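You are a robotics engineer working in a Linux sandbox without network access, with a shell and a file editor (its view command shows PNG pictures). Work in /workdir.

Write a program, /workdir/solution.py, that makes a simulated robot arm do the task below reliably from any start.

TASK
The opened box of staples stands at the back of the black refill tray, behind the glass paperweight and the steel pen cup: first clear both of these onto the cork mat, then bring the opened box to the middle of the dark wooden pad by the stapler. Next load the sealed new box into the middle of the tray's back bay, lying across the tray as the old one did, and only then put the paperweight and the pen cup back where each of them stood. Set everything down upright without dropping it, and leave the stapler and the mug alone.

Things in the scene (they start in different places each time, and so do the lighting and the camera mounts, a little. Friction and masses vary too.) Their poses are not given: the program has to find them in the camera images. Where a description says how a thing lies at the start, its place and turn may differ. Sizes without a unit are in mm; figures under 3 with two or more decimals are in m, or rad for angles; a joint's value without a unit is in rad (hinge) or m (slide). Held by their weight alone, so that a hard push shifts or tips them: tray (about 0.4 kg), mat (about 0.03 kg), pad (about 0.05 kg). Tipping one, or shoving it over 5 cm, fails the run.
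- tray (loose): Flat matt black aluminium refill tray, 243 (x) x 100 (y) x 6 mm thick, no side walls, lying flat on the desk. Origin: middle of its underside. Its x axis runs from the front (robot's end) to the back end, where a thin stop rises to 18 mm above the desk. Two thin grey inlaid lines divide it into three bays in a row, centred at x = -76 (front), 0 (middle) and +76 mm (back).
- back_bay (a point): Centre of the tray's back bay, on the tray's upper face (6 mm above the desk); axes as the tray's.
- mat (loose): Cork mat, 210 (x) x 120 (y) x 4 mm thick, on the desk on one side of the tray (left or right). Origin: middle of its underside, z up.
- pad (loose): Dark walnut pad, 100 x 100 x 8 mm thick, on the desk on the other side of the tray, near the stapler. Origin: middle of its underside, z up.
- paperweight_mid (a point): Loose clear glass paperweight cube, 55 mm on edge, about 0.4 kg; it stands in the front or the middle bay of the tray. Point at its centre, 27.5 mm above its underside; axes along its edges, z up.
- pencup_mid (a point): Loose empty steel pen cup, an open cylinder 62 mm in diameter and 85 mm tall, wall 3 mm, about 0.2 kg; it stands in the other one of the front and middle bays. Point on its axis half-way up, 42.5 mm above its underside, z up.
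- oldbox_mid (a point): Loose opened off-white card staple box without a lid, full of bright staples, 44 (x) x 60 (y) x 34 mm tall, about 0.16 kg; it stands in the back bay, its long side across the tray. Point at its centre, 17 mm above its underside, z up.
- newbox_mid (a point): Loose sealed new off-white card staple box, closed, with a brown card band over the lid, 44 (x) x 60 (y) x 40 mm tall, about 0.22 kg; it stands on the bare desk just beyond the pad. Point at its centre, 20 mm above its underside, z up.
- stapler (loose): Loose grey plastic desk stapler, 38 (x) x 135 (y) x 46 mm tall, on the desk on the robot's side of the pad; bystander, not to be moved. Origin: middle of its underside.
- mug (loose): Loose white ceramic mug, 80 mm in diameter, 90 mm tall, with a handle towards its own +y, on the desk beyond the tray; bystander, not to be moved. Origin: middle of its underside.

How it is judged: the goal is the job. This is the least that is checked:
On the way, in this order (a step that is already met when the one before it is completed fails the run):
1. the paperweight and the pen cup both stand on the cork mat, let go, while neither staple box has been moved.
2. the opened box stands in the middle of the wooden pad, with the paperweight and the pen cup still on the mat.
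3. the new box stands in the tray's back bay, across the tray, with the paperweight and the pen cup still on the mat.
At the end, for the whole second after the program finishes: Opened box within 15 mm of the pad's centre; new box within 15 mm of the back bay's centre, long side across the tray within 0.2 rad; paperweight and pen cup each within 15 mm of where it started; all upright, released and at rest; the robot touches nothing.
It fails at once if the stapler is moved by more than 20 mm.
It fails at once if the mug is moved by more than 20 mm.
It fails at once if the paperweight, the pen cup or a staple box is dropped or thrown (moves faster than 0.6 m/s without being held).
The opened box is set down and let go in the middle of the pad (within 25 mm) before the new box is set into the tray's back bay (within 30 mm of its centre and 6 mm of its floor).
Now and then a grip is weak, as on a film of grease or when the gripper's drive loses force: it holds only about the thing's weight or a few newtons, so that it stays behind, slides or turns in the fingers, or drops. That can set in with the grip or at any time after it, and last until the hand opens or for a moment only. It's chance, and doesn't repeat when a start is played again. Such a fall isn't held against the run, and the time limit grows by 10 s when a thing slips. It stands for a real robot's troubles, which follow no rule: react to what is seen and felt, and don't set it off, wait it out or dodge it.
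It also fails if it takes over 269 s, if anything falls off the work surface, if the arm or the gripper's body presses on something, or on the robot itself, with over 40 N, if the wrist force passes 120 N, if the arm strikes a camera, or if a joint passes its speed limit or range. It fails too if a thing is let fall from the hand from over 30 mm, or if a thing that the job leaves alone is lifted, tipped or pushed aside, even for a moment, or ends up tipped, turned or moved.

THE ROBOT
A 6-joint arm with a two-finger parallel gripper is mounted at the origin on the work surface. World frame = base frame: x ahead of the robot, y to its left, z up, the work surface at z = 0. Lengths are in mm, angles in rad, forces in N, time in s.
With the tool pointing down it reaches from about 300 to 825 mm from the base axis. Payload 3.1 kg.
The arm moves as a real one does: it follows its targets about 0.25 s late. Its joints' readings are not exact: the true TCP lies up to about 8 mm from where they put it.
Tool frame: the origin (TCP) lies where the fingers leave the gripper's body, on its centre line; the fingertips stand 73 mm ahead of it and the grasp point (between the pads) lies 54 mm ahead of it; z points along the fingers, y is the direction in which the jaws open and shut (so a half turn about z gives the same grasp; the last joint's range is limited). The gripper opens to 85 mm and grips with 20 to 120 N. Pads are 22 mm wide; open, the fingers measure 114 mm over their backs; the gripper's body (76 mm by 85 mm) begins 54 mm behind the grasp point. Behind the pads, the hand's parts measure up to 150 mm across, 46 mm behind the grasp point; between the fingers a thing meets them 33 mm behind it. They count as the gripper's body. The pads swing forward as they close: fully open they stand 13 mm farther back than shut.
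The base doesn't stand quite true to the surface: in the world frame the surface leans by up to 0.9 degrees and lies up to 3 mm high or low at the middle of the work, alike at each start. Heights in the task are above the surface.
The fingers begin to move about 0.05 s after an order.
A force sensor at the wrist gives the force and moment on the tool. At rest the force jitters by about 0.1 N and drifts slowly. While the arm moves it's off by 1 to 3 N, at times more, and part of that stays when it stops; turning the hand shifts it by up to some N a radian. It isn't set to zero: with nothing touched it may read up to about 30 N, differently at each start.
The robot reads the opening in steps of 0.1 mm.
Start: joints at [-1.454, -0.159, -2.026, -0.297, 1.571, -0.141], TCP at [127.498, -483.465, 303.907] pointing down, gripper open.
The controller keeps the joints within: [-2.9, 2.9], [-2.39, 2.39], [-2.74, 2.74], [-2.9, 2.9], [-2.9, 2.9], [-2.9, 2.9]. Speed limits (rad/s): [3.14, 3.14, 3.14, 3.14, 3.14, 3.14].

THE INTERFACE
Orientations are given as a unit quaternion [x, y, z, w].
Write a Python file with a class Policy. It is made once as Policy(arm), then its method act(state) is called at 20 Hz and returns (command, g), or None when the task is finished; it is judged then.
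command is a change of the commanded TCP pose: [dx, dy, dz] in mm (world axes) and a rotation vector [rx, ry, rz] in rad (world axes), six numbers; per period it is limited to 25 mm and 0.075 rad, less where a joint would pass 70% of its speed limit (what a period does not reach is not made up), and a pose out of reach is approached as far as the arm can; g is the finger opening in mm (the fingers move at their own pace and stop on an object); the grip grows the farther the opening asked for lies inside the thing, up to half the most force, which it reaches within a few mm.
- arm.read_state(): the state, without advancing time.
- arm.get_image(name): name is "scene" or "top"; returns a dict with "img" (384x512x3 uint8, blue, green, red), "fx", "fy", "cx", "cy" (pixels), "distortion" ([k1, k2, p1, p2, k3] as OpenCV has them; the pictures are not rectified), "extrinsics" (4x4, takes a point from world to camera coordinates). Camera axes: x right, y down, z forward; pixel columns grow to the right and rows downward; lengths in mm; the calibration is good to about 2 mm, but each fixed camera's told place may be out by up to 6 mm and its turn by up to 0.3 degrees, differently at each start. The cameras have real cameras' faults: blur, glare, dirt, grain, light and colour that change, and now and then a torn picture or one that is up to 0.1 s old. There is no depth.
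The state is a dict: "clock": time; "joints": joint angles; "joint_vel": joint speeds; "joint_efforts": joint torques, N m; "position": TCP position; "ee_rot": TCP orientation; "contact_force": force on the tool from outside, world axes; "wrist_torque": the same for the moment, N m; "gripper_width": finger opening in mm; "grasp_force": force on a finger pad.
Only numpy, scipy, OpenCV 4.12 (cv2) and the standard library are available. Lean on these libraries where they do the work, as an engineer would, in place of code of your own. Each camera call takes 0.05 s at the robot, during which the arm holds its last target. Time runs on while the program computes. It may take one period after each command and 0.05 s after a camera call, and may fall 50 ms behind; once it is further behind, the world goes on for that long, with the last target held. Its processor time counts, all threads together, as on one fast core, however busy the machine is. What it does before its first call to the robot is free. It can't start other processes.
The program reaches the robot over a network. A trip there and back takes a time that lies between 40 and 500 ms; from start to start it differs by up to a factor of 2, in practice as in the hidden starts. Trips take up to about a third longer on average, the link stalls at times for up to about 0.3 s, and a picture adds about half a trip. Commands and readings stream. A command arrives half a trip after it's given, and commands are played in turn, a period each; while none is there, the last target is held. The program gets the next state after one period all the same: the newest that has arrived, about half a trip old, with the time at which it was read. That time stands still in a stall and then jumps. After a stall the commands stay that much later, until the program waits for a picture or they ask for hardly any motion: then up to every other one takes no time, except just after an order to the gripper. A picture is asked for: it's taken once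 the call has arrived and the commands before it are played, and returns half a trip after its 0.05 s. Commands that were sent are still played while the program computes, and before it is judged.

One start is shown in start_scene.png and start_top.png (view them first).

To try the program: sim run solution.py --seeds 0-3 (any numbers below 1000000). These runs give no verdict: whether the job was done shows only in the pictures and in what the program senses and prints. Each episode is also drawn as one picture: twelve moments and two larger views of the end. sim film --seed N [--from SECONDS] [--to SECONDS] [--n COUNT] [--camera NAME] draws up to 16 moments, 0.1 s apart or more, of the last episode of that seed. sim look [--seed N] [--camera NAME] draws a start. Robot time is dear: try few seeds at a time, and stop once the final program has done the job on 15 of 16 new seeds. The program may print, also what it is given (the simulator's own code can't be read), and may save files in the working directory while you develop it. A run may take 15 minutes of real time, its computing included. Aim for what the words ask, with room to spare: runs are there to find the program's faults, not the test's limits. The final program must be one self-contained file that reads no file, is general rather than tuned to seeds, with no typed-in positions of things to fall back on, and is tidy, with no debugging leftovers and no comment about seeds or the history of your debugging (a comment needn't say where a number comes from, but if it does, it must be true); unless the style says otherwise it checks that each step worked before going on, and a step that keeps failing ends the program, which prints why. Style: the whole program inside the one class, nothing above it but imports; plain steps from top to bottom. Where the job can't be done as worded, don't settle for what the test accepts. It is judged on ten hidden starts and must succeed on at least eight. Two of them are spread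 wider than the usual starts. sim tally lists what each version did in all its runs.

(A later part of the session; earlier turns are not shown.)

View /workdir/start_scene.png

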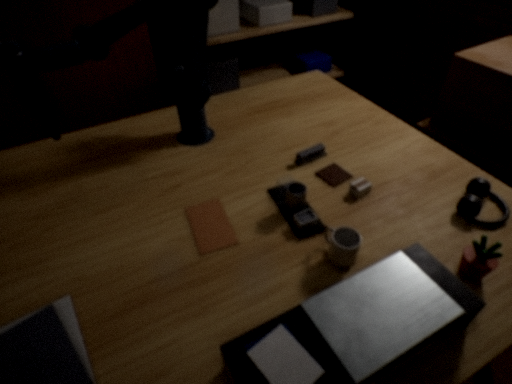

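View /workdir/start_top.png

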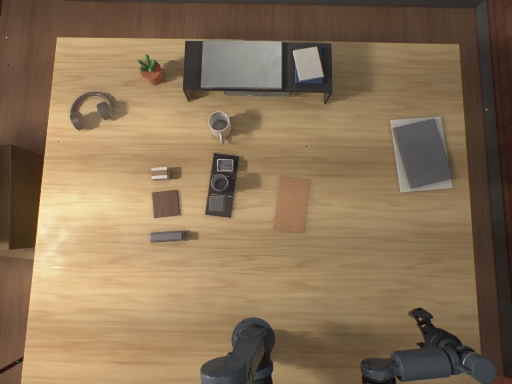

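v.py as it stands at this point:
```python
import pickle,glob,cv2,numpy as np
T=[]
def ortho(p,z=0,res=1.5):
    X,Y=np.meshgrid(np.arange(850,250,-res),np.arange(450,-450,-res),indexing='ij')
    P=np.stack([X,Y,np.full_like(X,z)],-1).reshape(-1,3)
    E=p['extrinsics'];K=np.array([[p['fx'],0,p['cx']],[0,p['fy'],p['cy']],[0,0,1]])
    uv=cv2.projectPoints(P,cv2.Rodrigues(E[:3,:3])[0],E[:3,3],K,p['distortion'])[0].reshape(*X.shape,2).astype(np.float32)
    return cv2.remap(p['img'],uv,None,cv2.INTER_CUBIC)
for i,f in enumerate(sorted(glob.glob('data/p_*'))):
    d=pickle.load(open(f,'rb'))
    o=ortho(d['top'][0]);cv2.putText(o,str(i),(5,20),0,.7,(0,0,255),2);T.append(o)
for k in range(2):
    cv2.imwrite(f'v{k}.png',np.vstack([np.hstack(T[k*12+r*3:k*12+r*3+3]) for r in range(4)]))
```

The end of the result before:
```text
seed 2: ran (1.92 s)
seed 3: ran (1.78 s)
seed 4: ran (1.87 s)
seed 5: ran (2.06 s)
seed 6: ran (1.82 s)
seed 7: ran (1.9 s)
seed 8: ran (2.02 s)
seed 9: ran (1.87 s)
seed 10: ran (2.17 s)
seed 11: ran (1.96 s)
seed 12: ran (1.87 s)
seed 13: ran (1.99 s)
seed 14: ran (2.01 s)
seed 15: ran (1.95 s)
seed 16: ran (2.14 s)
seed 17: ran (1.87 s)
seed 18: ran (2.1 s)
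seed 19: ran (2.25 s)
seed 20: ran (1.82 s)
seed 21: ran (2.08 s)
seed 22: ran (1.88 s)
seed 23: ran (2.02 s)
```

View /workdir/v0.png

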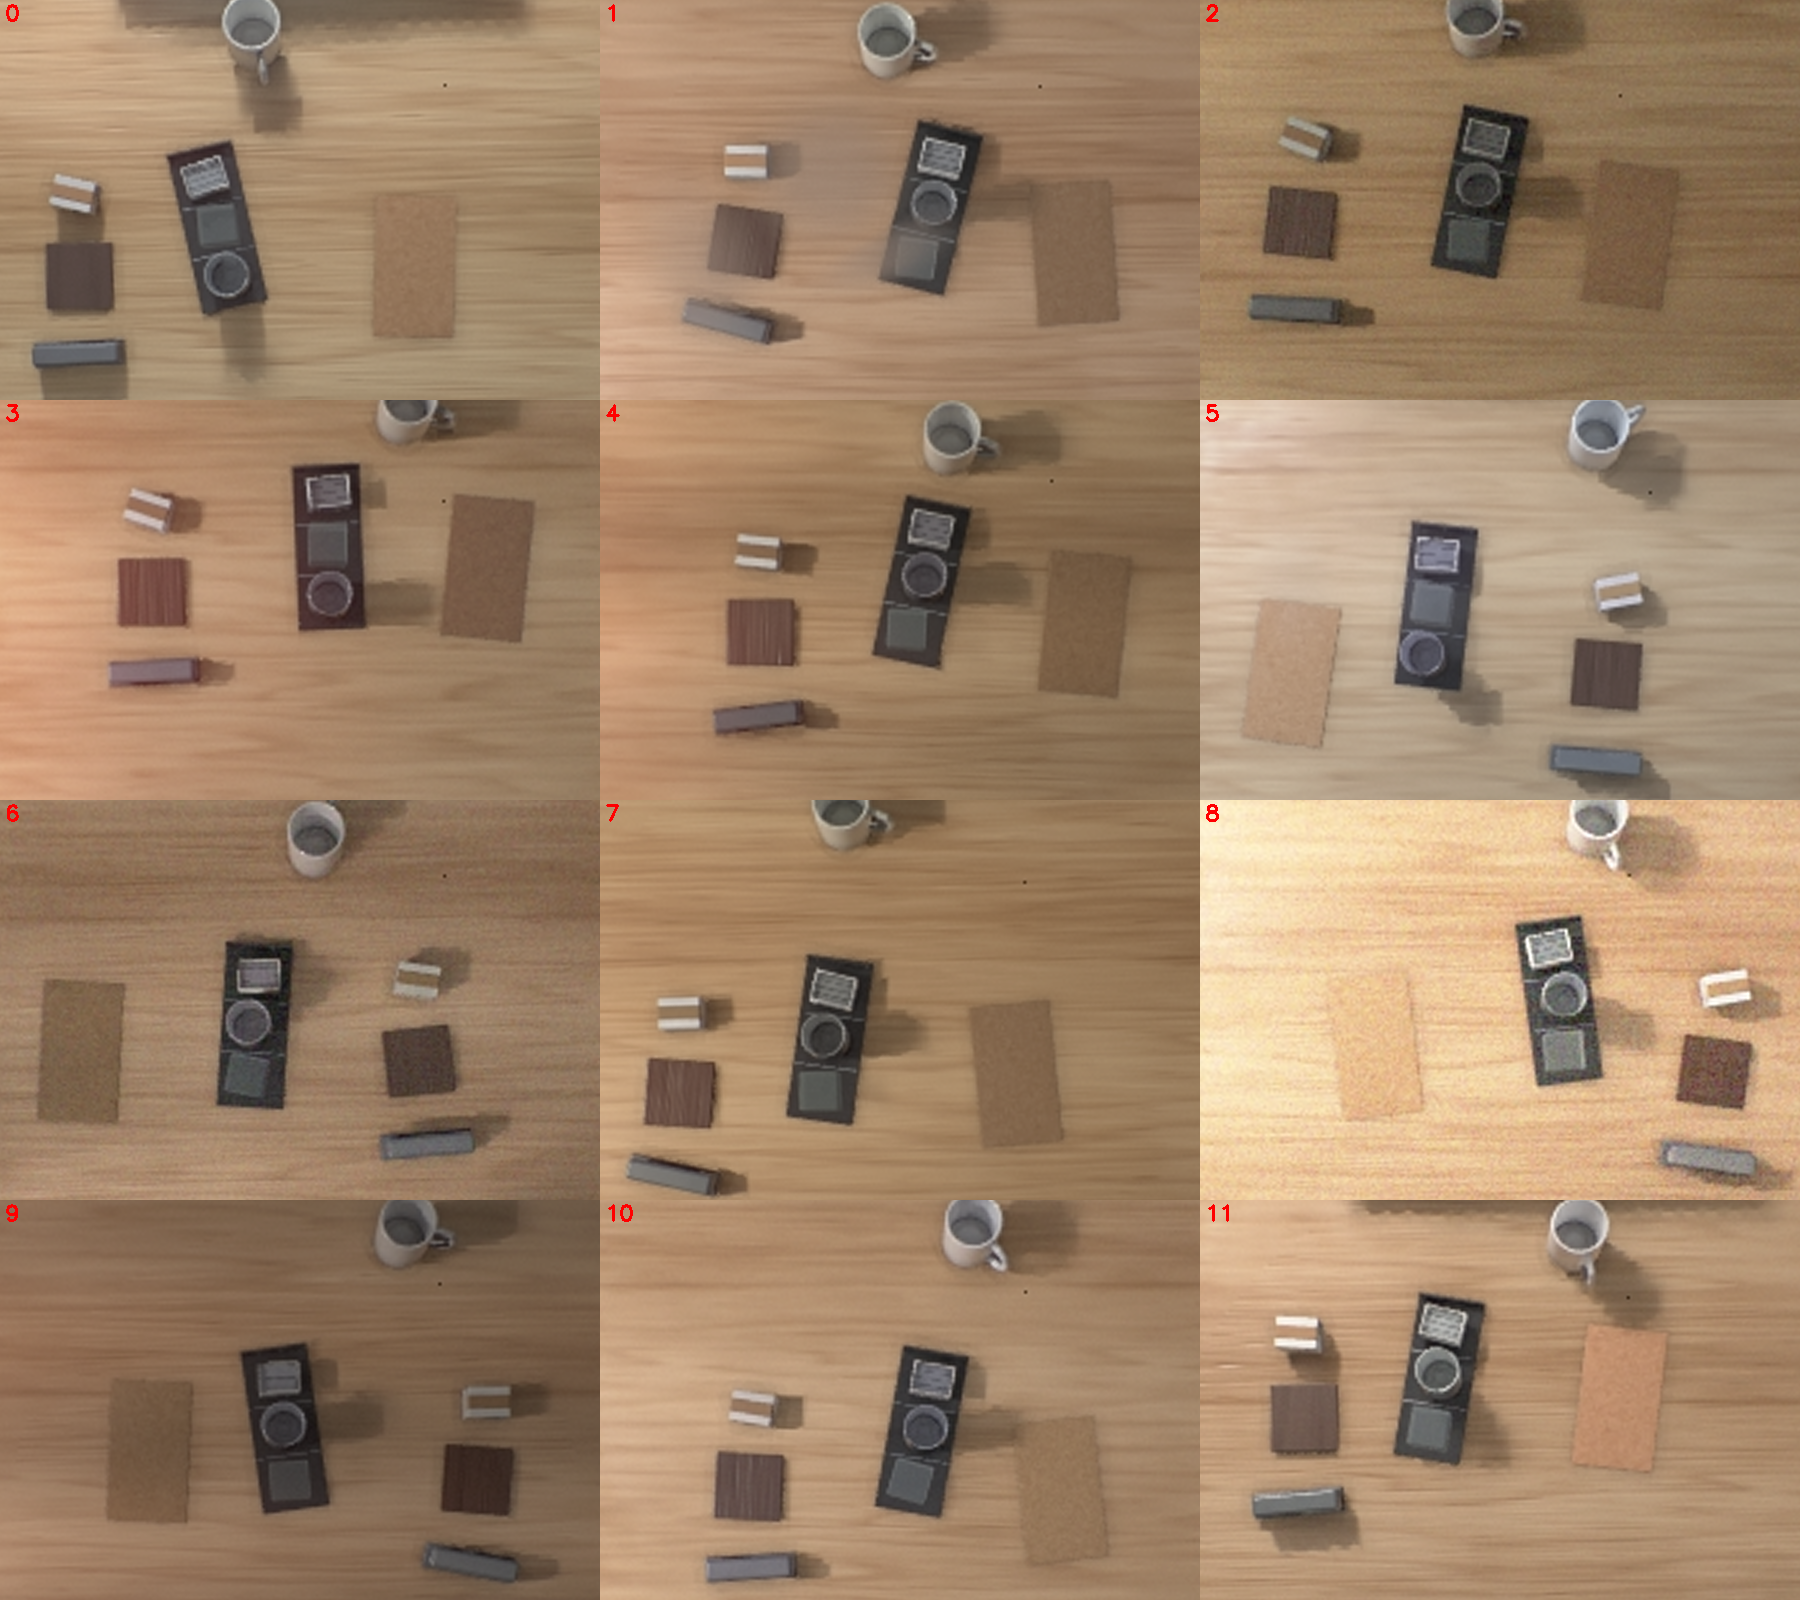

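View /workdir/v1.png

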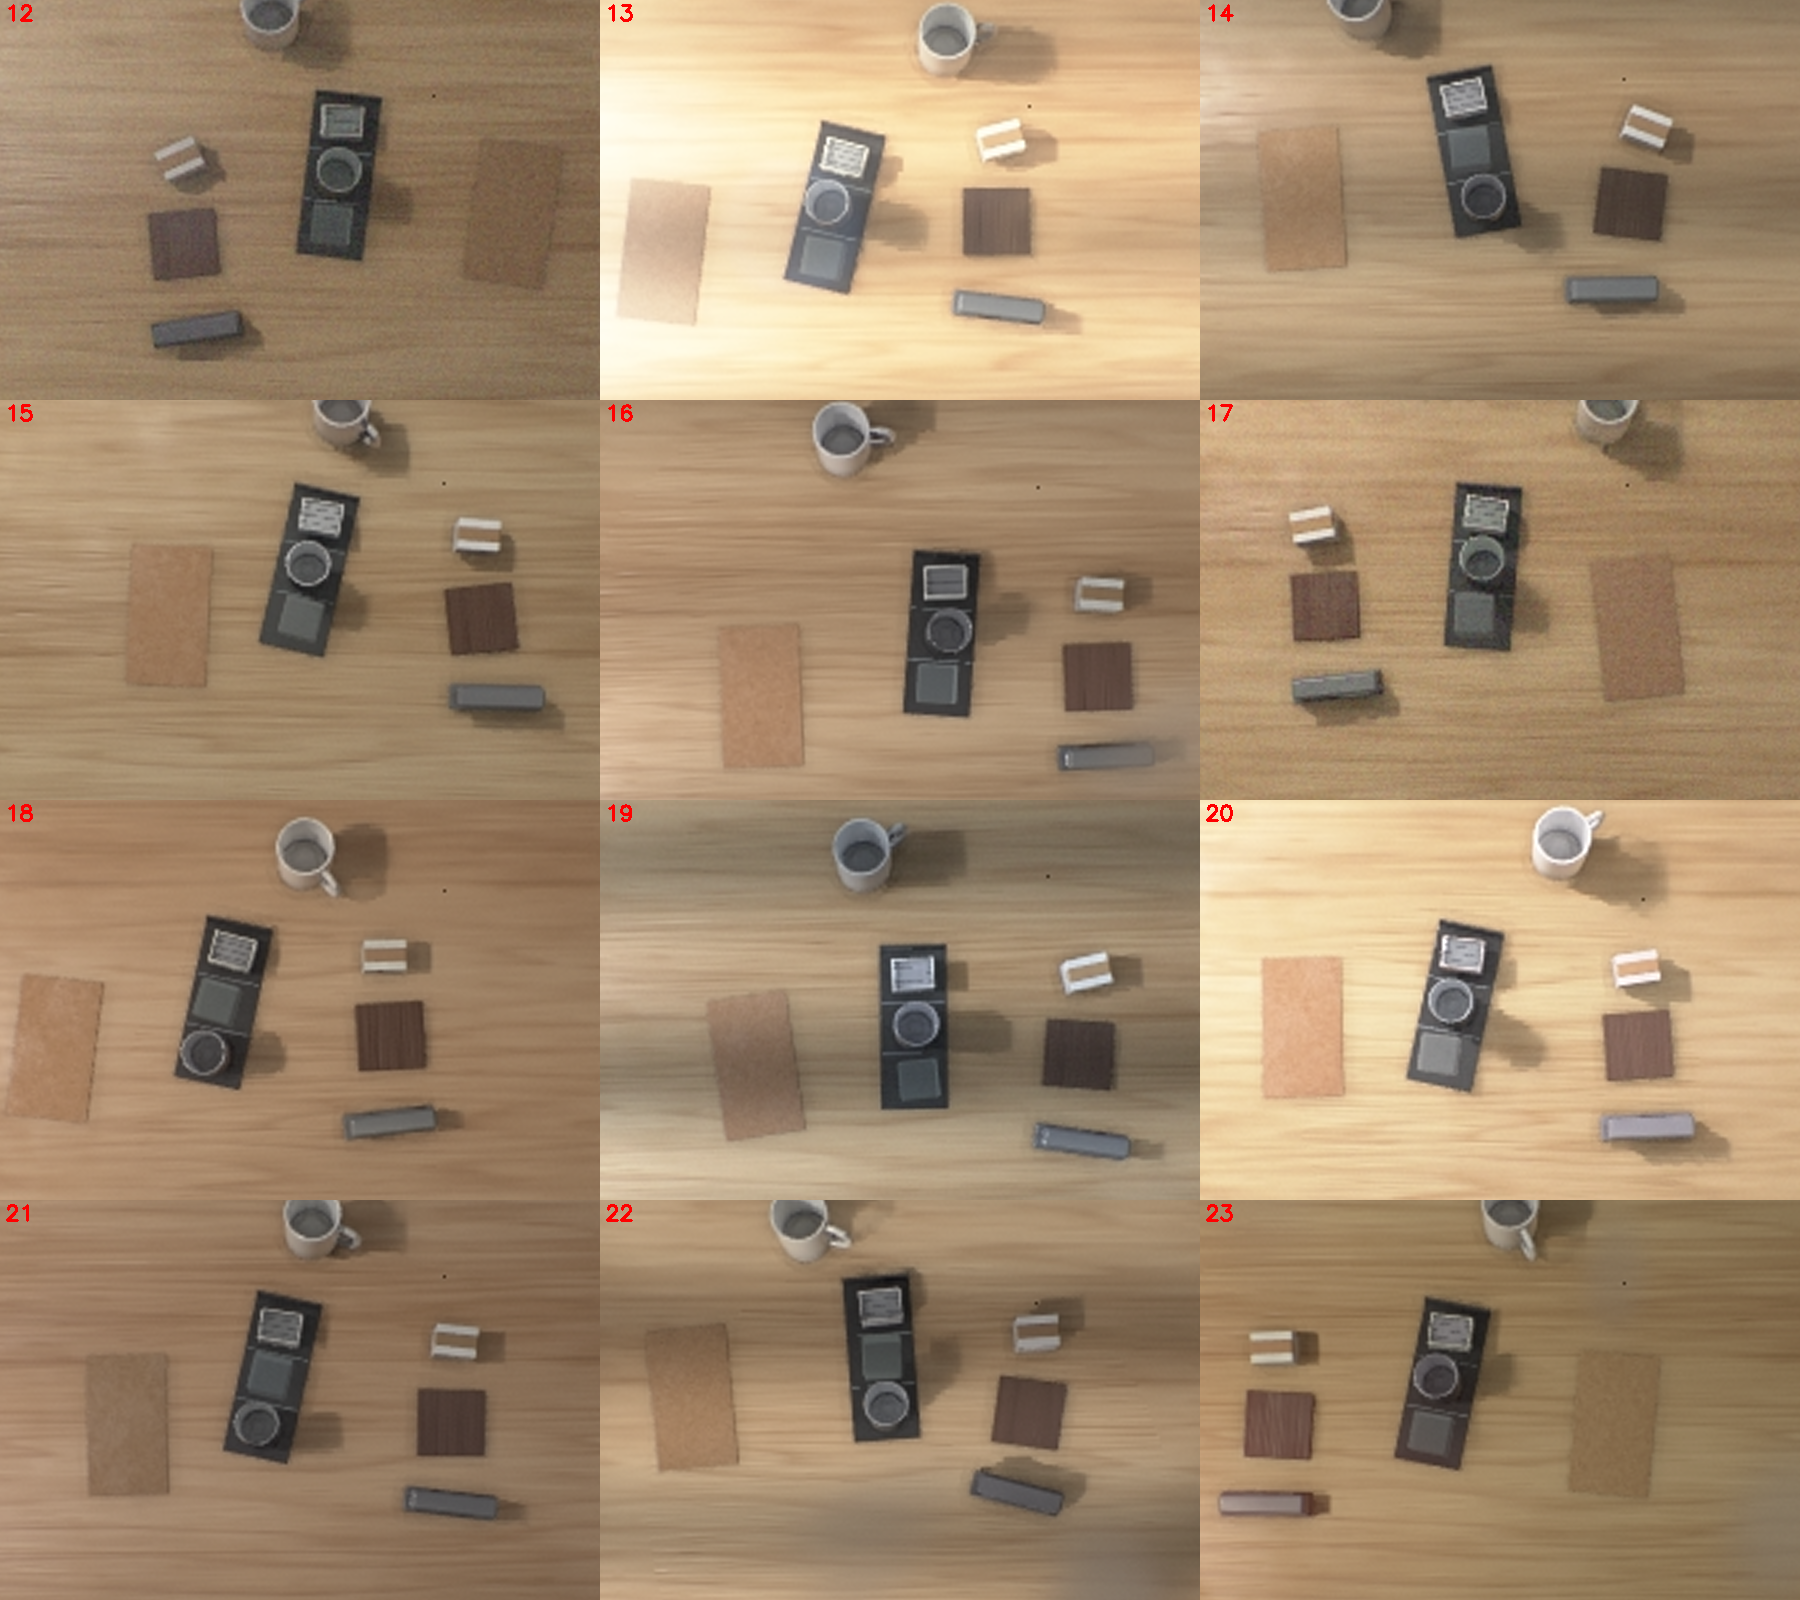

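```bash
cd /workdir; cat > exp1.py <<'E'
import numpy as np, cv2, pickle, time, os
from scipy.spatial.transform import Rotation as R
class Policy:
    def __init__(s, arm):
        s.arm=arm; s.gen=s.run(); s.g=85; s.log=[]; s.pics=[]; s.p=None
    def act(s, st):
        s.st=st
        if s.p is None: s.p=st['position'].copy(); s.r=R.from_quat(st['ee_rot'])
        s.log.append((st,s.p.copy(),s.g))
        c=next(s.gen,None)
        if c is None:
            pickle.dump((s.log,s.pics),open('data/exp1.pkl','wb')); return None
        return c,s.g
    def move(s,p,r,v=300):
        dp=np.array(p)-s.p; dr=(r*s.r.inv()).as_rotvec()
        n=int(max(np.linalg.norm(dp)/v*20,np.linalg.norm(dr)/0.04)*1.5)+2
        u=np.linspace(0,1,n+1);u=np.diff(u*u*(3-2*u))
        for k in u:
            s.p=s.p+dp*k
            yield np.r_[dp*k,dr*k]
        s.r=r
    def wait(s,t):
        for _ in range(int(t*20)): yield np.zeros(6)
    def pic(s):
        s.pics.append((s.arm.get_image('top'),s.st))
        print(round(s.st['clock'],2),s.p.round(1),s.st['position'].round(1),(R.from_quat(s.st['ee_rot'])*s.r.inv()).as_rotvec().round(4),s.st['joints'].round(2),s.st['contact_force'].round(1),s.st['gripper_width'])
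    def run(s):
        down=R.from_euler('x',np.pi)
        s.pic()
        yield from s.move([300,-300,300],R.from_euler('z',-.7)*down); yield from s.wait(1.2); s.pic()
        yield from s.move([310,0,300],down); yield from s.wait(1.2); s.pic()
        for p,t in (([480,0,220],0),([480,0,200],-.6),([480,0,180],-1.0)):
            yield from s.move(p,R.from_euler('y',t)*down); yield from s.wait(1.2); s.pic()
            s.g=85-s.g; yield from s.wait(1.5); s.pic()
        yield from s.move([330,0,220],down); s.g=0
        yield from s.move([330,0,88],down); yield from s.wait(1.2)
        f0=s.st['contact_force'][2]
        for i in range(100):
            if s.st['contact_force'][2]-f0>5: break
            s.p[2]-=.25; yield np.array([0,0,-.25,0,0,0])
        yield from s.wait(1.2); s.pic()
        yield from s.move([330,0,200],down)
E
sim run exp1.py --seeds 0; cat > v.py <<'E'
import pickle,cv2,numpy as np
log,pics=pickle.load(open('data/exp1.pkl','rb'))
T=[cv2.resize(p['img'][110:384,130:420],None,fx=2,fy=2,interpolation=cv2.INTER_CUBIC) for p,_ in pics[1:10]]
cv2.imwrite('v0.png',np.vstack([np.hstack(T[r*3:r*3+3]) for r in range(3)]))
for st,p,g in log[-130:-15:2]: print(round(st['clock'],2),p[2].round(2),st['position'].round(2),st['contact_force'].round(1))
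E
python3 v.py
```

View /workdir/v0.png

```text
seed 0: stopped at 34.04 s: the force at the wrist passed 120 N (34.04 s)
  peaks (forces smoothed over 0.04 s; joint_speed as a share of its limit): {'wrist_N': 120.33, 'joint_speed': 0.68}
  printed:
    0.0 [ 125.4 -482.7  302.1] [ 125.4 -482.7  302.1] [0. 0. 0.] [-1.46 -0.16 -2.03 -0.29  1.57 -0.14] [ 2.4  4.6 -7.7] 85.36200000000001
    3.1 [ 300. -300.  300.] [ 302.1 -301.   302. ] [-0.0071 -0.0052  0.0038] [-0.95 -0.41 -2.22 -0.25  1.57 -0.25] [ 1.9  4.7 -7.7] 84.993
    6.74 [310.   0. 300.] [312.   -1.4 302.2] [-0.0041 -0.0088  0.0046] [-0.23 -0.88 -2.42  0.02  1.57 -0.24] [ 1.2  4.1 -7.7] 84.993
    9.89 [480.  -0. 220.] [481.4  -1.3 221.3] [-0.0021 -0.0063  0.0031] [-0.15 -0.1  -2.23 -0.57  1.57 -0.15] [ 0.8  4.  -7.8] 84.993
    12.38 [480.  -0. 220.] [482.1  -0.7 221.8] [-0.0029 -0.0077  0.0047] [-0.15 -0.1  -2.23 -0.57  1.57 -0.15] [ 1.1  4.2 -7.9] 0.0
    15.62 [480.  -0. 200.] [482.8  -0.8 202.5] [-0.0067 -0.0082  0.0019] [-0.18  0.32 -2.52 -1.86  1.67 -0.15] [ 1.9  3.9 -8.1] 0.0
    17.98 [480.  -0. 200.] [482.1  -0.8 201.8] [-0.005  -0.0077  0.0021] [-0.18  0.32 -2.52 -1.86  1.67 -0.15] [ 1.4  4.3 -8.2] 84.993
    20.96 [480.   0. 180.] [481.9  -0.7 181.8] [-0.0053 -0.0061  0.0001] [-0.2   0.89 -2.35 -2.67  1.74 -0.12] [ 1.7  4.  -8.5] 84.993
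    23.28 [480.   0. 180.] [482.1  -0.7 181.8] [-0.0054 -0.0077  0.    ] [-0.2   0.89 -2.35 -2.67  1.74 -0.12] [ 1.7  4.1 -8.4] 0.0
seed 0 drawn, picture: /workdir/pics/film_25_0.png
1 run
Traceback (most recent call last):
  File "/workdir/v.py", line 2, in <module>
    log,pics=pickle.load(open('data/exp1.pkl','rb'))
                         ~~~~^^^^^^^^^^^^^^^^^^^^^^
FileNotFoundError: [Errno 2] No such file or directory: 'data/exp1.pkl'
```

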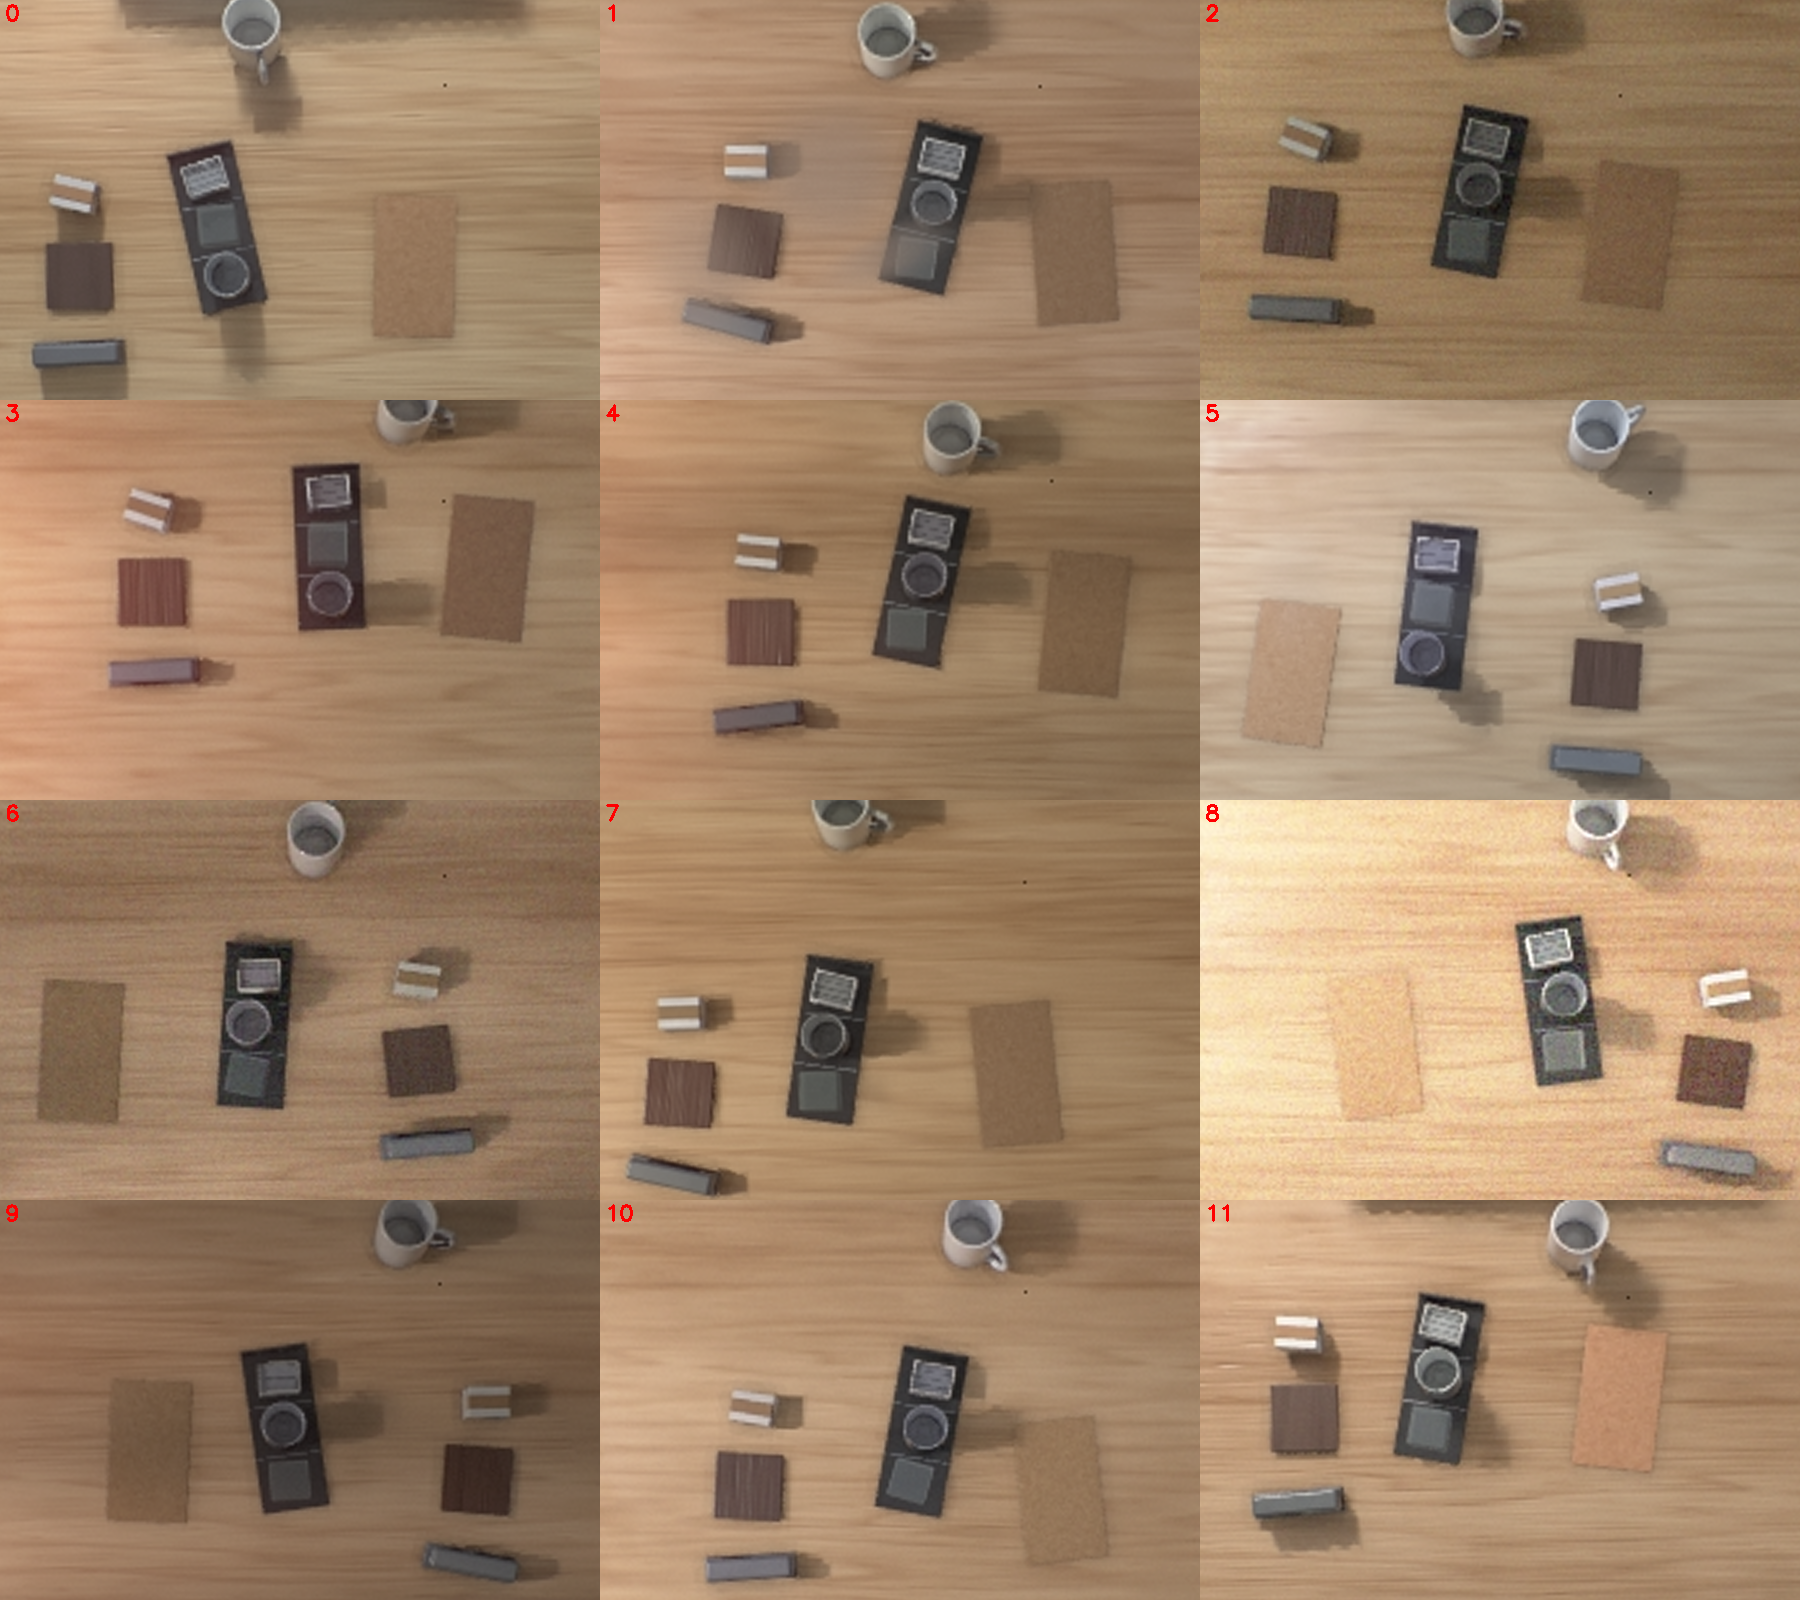

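View /workdir/pics/film_25_0.png

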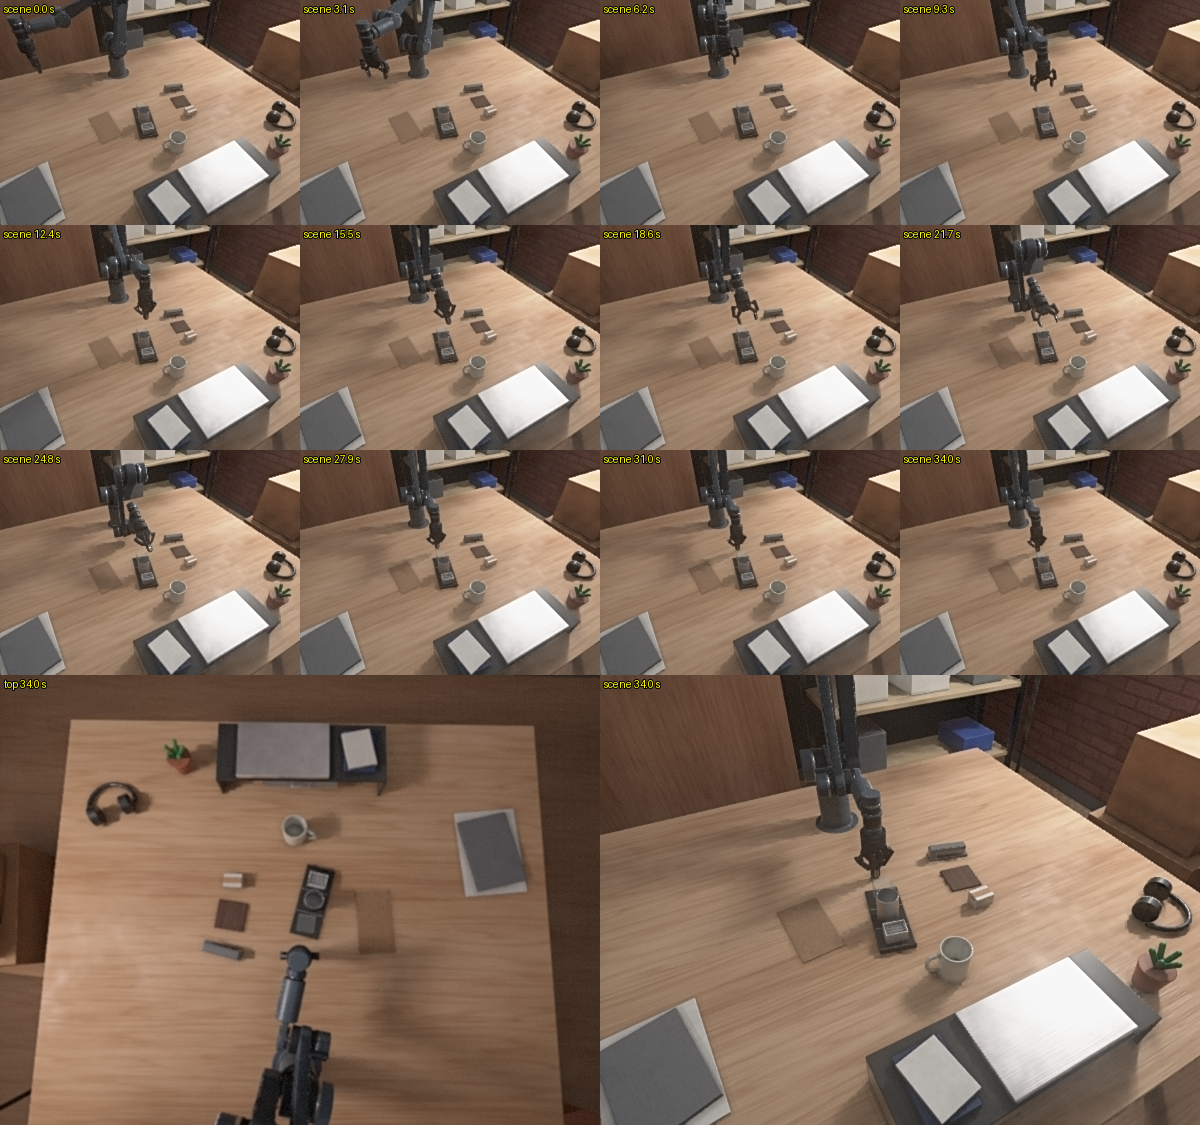

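```bash
cd /workdir; python3 - <<'E'
s=open('exp1.py').read()
s=s[:s.index("    def run(s):")]+'''    def save(s): pickle.dump((s.log,s.pics),open('data/exp1.pkl','wb'))
    def run(s):
        down=R.from_euler('x',np.pi)
        s.pic()
        yield from s.move([320,-200,250],R.from_euler('z',-.4)*down)
        yield from s.move([320,0,190],down); yield from s.wait(1.2); s.pic()
        s.g=0; yield from s.wait(1.2); s.pic()
        yield from s.move([320,0,190],R.from_euler('z',.6)*down); yield from s.wait(1.2); s.pic()
        yield from s.move([320,0,190],R.from_euler('z',-.6)*down); yield from s.wait(1.2); s.pic()
        s.g=85; yield from s.wait(1.2); s.pic()
        s.g=0
        s.save()
        yield from s.move([330,0,78],down,100); yield from s.wait(1.2)
        f0=s.st['contact_force'][2]
        for i in range(250):
            if s.st['contact_force'][2]-f0>3: break
            s.p[2]-=.075; yield np.array([0,0,-.075,0,0,0])
        yield from s.wait(1.5); s.save()
        yield from s.move([330,0,120],down)
'''
open('exp1.py','w').write(s)
E
sim run exp1.py --seeds 0; cat > v.py <<'E'
import pickle,cv2,numpy as np
log,pics=pickle.load(open('data/exp1.pkl','rb'))
T=[cv2.resize(p['img'][190:320,190:320],None,fx=4,fy=4,interpolation=cv2.INTER_CUBIC) for p,_ in pics[0:6]]
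cv2.imwrite('v0.png',np.vstack([np.hstack(T[r*3:r*3+3]) for r in range(2)]))
for st,p,g in log[-75:-5:2]: print(round(st['clock'],2),p[2].round(2),st['position'].round(2),st['contact_force'].round(1))
for st,p,g in log[:110:2]: print(round(st['clock'],2),p.round(1),st['position'].round(1),st['contact_force'].round(1),g,st['gripper_width'],st['grasp_force'])
E
python3 v.py
```

View /workdir/v0.png

```text
seed 0: ran (34.42 s)
  peaks (forces smoothed over 0.04 s; joint_speed as a share of its limit): {'wrist_N': 74.68, 'joint_speed': 0.34}
  printed:
    0.0 [ 125.4 -482.7  302.1] [ 125.4 -482.7  302.1] [0. 0. 0.] [-1.46 -0.16 -2.03 -0.29  1.57 -0.14] [ 2.4  4.6 -7.7] 85.36200000000001
    4.71 [320.   0. 190.] [322.2  -1.  192.1] [-0.0027 -0.0085  0.0044] [-0.22 -0.72 -2.69 -0.41  1.57 -0.23] [ 1.1  3.8 -7.6] 84.993
    6.8 [320.   0. 190.] [322.1  -0.7 191.8] [-0.0029 -0.0077  0.0046] [-0.22 -0.72 -2.69 -0.41  1.57 -0.23] [ 1.2  4.  -7.7] 15.744000000000002
    10.14 [320.  -0. 190.] [322.2  -0.5 191.8] [ 0.0013 -0.0087  0.0048] [-0.22 -0.72 -2.69 -0.41  1.57 -0.83] [ 1.1  3.5 -7.8] 0.0
    14.56 [320.  -0. 190.] [321.5  -0.6 190.8] [-0.0061 -0.0032  0.0052] [-0.22 -0.72 -2.69 -0.4   1.57  0.38] [ 1.7  4.4 -7.6] 0.0
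    16.73 [320.  -0. 190.] [322.1  -0.8 191.8] [-0.0072 -0.0046  0.0047] [-0.22 -0.72 -2.69 -0.4   1.56  0.38] [ 1.7  4.7 -7.6] 84.87
seed 0 drawn, picture: /workdir/pics/film_26_0.png
1 run
28.8 65.55 [352.25  -0.94  78.19] [ 1.3  4.1 -7.6]
28.94 65.4 [352.26  -0.95  77.98] [ 1.3  4.3 -7.5]
29.04 65.25 [352.26  -0.95  77.84] [ 1.2  4.2 -7.6]
29.14 65.1 [352.27  -0.95  77.71] [ 1.4  4.  -7.5]
29.26 64.95 [352.28  -0.95  77.55] [ 1.1  4.2 -7.6]
29.36 64.8 [352.28  -0.95  77.4 ] [ 1.2  4.  -7.6]
29.41 64.65 [352.28  -0.95  77.32] [ 1.1  3.9 -7.4]
29.51 64.5 [352.29  -0.95  77.17] [ 1.1  4.3 -7.7]
29.67 64.35 [352.3   -0.95  76.94] [ 1.2  4.1 -7.9]
29.73 64.2 [352.3   -0.96  76.85] [ 1.2  4.2 -7.7]
29.82 64.05 [352.31  -0.96  76.71] [ 1.3  4.4 -7.6]
29.95 63.9 [352.31  -0.96  76.52] [ 1.2  4.2 -7.8]
30.06 63.75 [352.32  -0.96  76.36] [ 1.2  4.2 -7.5]
30.15 63.6 [352.32  -0.96  76.22] [ 1.1  4.  -7.5]
30.15 63.45 [352.32  -0.96  76.22] [ 1.1  4.  -7.5]
30.34 63.3 [352.33  -0.96  75.94] [ 1.3  4.2 -7.7]
30.39 63.15 [352.33  -0.96  75.86] [ 1.4  4.1 -7.7]
30.49 63.0 [352.34  -0.96  75.72] [ 1.3  4.3 -7.5]
30.6 62.85 [352.35  -0.96  75.57] [ 0.7  4.1 -6.6]
30.74 62.77 [352.37  -0.96  75.5 ] [-5.3  5.5  1. ]
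30.84 62.77 [352.37  -0.95  75.46] [-9.6  6.4  6.6]
30.96 62.77 [352.37  -0.95  75.42] [-14.9   7.4  13.2]
31.07 62.77 [352.38  -0.95  75.4 ] [-19.6   8.6  18.9]
31.17 62.77 [352.4   -0.95  75.37] [-24.    9.5  24.1]
31.23 62.77 [352.4   -0.95  75.35] [-26.6  10.4  27.7]
31.33 62.77 [352.41  -0.94  75.32] [-31.1  11.3  33.1]
31.38 62.77 [352.41  -0.94  75.31] [-33.   11.5  35.1]
31.48 62.77 [352.42  -0.94  75.29] [-37.3  12.6  40.6]
31.65 62.77 [352.43  -0.93  75.25] [-42.8  13.7  47.1]
31.74 62.77 [352.43  -0.93  75.24] [-44.1  14.2  48.6]
31.82 62.77 [352.43  -0.93  75.24] [-44.5  14.2  49.2]
31.82 62.77 [352.43  -0.93  75.24] [-44.5  14.2  49.2]
32.05 62.77 [352.43  -0.94  75.24] [-45.2  14.3  49.8]
32.15 62.77 [352.43  -0.93  75.24] [-45.1  14.3  50. ]
32.25 65.94 [352.43  -0.93  75.23] [-45.2  14.4  49.9]
0.0 [ 125.4 -482.7  302.1] [ 125.4 -482.7  302.1] [ 2.4  4.6 -7.7] 85 85.36200000000001 0.0
0.66 [ 127.1 -480.2  301.7] [ 125.4 -482.8  302.3] [ 2.3  4.6 -7.8] 85 85.36200000000001 0.0
0.76 [ 132.1 -473.   300.3] [ 125.4 -482.8  302.3] [ 2.3  4.6 -7.7] 85 85.36200000000001 0.0
0.85 [ 139.8 -461.8  298.3] [ 125.4 -482.8  302.3] [ 2.4  4.5 -7.7] 85 85.36200000000001 0.0
0.95 [ 150.  -447.   295.6] [ 125.4 -482.8  302.3] [ 2.4  4.4 -7.7] 85 85.36200000000001 0.0
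1.07 [ 162.1 -429.4  292.3] [ 125.4 -482.8  302.3] [ 2.3  4.6 -7.8] 85 85.36200000000001 0.0
1.2 [ 175.9 -409.4  288.6] [ 125.4 -482.8  302.3] [ 2.5  4.6 -7.8] 85 85.36200000000001 0.0
1.3 [ 190.8 -387.7  284.6] [ 125.4 -482.7  302.3] [ 2.3  4.4 -8. ] 85 84.993 0.0
1.37 [ 206.6 -364.8  280.4] [ 125.6 -482.6  303.2] [ 1.9  5.3 -8.2] 85 84.993 0.0
1.52 [ 222.7 -341.4  276.1] [ 130.6 -478.1  305.9] [ 2.6  5.1 -7.7] 85 84.993 0.0
1.62 [ 238.9 -317.9  271.7] [ 137.1 -469.   302.9] [ 1.6  5.3 -7.1] 85 84.993 0.0
1.71 [ 254.6 -295.   267.5] [ 145.1 -458.1  300.5] [ 2.9  4.9 -8. ] 85 84.993 0.0
1.79 [ 269.5 -273.3  263.5] [ 153.4 -446.4  298.1] [ 0.7  4.8 -8.4] 85 84.993 0.0
1.85 [ 283.3 -253.3  259.8] [ 160.  -437.1  296.5] [ 2.8  3.9 -8.3] 85 84.993 0.0
1.95 [ 295.4 -235.7  256.6] [ 172.8 -419.3  293.5] [ 3.8  4.2 -8.5] 85 84.993 0.0
2.02 [ 305.6 -220.9  253.9] [ 183.3 -404.5  291.1] [ 3.   4.6 -8.3] 85 84.993 0.0
2.22 [ 313.3 -209.7  251.8] [ 212.8 -363.4  284.4] [ 0.4  3.3 -7. ] 85 84.993 0.0
2.3 [ 318.3 -202.5  250.5] [ 226.1 -344.6  281.3] [ 1.9  6.1 -6.4] 85 84.993 0.0
2.4 [ 320. -200.  250.] [ 242.1 -321.9  277.2] [ 1.9  4.2 -8.9] 85 84.993 0.0
2.52 [ 320.  -195.3  248.6] [ 259.8 -295.8  272. ] [ 0.5  4.  -8.4] 85 84.993 0.0
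2.61 [ 320.  -182.6  244.8] [ 272.7 -276.1  267.7] [ 1.3  4.1 -8.4] 85 84.993 0.0
2.67 [ 320.  -163.5  239. ] [ 281.4 -262.7  264.6] [ 2.3  5.  -8.7] 85 84.993 0.0
2.77 [ 320.  -139.9  232. ] [ 292.7 -246.1  261.7] [ 3.2  6.5 -9.3] 85 84.993 0.0
2.85 [ 320.  -113.6  224.1] [ 301.8 -232.4  259.2] [ 2.2  3.4 -6.9] 85 84.993 0.0
2.99 [320.  -86.4 215.9] [ 315.  -212.4  256.1] [ 5.1  7.  -7.5] 85 84.993 0.0
3.09 [320.  -60.1 208. ] [ 319.1 -205.7  254.9] [ 2.   6.1 -7.2] 85 84.993 0.0
3.14 [320.  -36.5 201. ] [ 320.3 -203.1  254. ] [ 1.6  4.4 -7.3] 85 84.993 0.0
3.24 [320.  -17.4 195.2] [ 321.3 -197.1  251.1] [ 2.   3.7 -7.4] 85 84.993 0.0
3.42 [320.   -4.7 191.4] [ 320.7 -178.4  244.6] [ 0.1  4.  -6.6] 85 84.993 0.0
3.44 [320.   0. 190.] [ 320.9 -174.1  243.4] [ 1.3  3.9 -6.5] 85 84.993 0.0
3.54 [320.   0. 190.] [ 321.4 -154.3  237.7] [ 2.2  3.3 -9.8] 85 84.993 0.0
3.64 [320.   0. 190.] [ 322.  -130.8  230.7] [-0.1  3.8 -9.7] 85 84.993 0.0
3.74 [320.   0. 190.] [ 322.6 -105.6  223.1] [ 1.2  3.1 -8. ] 85 84.993 0.0
3.88 [320.   0. 190.] [323.2 -70.3 212.4] [ 2.4  4.1 -8.1] 85 84.993 0.0
4.02 [320.   0. 190.] [323.3 -39.9 203.6] [ 0.8  5.4 -7.1] 85 84.993 0.0
4.12 [320.   0. 190.] [323.  -24.  199.1] [ 1.8  3.4 -7.7] 85 84.993 0.0
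4.22 [320.   0. 190.] [322.8 -12.5 196.3] [ 1.3  3.4 -7.1] 85 84.993 0.0
4.24 [320.   0. 190.] [322.8 -10.3 195.8] [ 1.6  4.  -7.4] 85 84.993 0.0
4.34 [320.   0. 190.] [322.6  -5.  194.7] [ 1.   4.1 -8.1] 85 84.993 0.0
4.48 [320.   0. 190.] [322.3  -2.1 193.2] [ 1.2  4.3 -8. ] 85 84.993 0.0
4.61 [320.   0. 190.] [322.2  -1.3 192.4] [ 1.3  4.1 -7.7] 85 84.993 0.0
4.71 [320.   0. 190.] [322.2  -1.  192.1] [ 1.1  3.8 -7.6] 85 84.993 0.0
5.79 [320.   0. 190.] [322.1  -0.7 191.8] [ 1.3  3.8 -7.6] 0 84.993 0.0
5.88 [320.   0. 190.] [322.1  -0.7 191.8] [ 1.2  3.9 -7.7] 0 84.993 0.0
5.98 [320.   0. 190.] [322.1  -0.7 191.8] [ 1.1  4.  -7.7] 0 84.993 0.0
6.03 [320.   0. 190.] [322.1  -0.7 191.8] [ 1.2  4.  -7.7] 0 84.993 0.0
6.11 [320.   0. 190.] [322.1  -0.7 191.8] [ 1.2  3.9 -7.6] 0 84.993 0.0
6.31 [320.   0. 190.] [322.1  -0.7 191.8] [ 1.1  4.  -7.8] 0 84.993 0.0
6.36 [320.   0. 190.] [322.1  -0.7 191.8] [ 1.2  4.  -7.8] 0 81.549 0.0
6.43 [320.   0. 190.] [322.1  -0.7 191.8] [ 1.1  3.9 -7.7] 0 71.58600000000001 0.0
6.59 [320.   0. 190.] [322.1  -0.7 191.8] [ 1.2  4.  -7.9] 0 48.585 0.0
6.68 [320.   0. 190.] [322.1  -0.7 191.8] [ 1.4  3.9 -7.7] 0 34.317 0.0
6.7 [320.   0. 190.] [322.1  -0.7 191.8] [ 1.3  4.  -7.7] 0 31.734000000000005 0.0
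6.8 [320.   0. 190.] [322.1  -0.7 191.8] [ 1.2  4.  -7.7] 0 15.744000000000002 0.0
7.81 [320.   0. 190.] [322.1  -0.7 191.8] [ 1.3  4.  -7.8] 0 0.0 0.0
```

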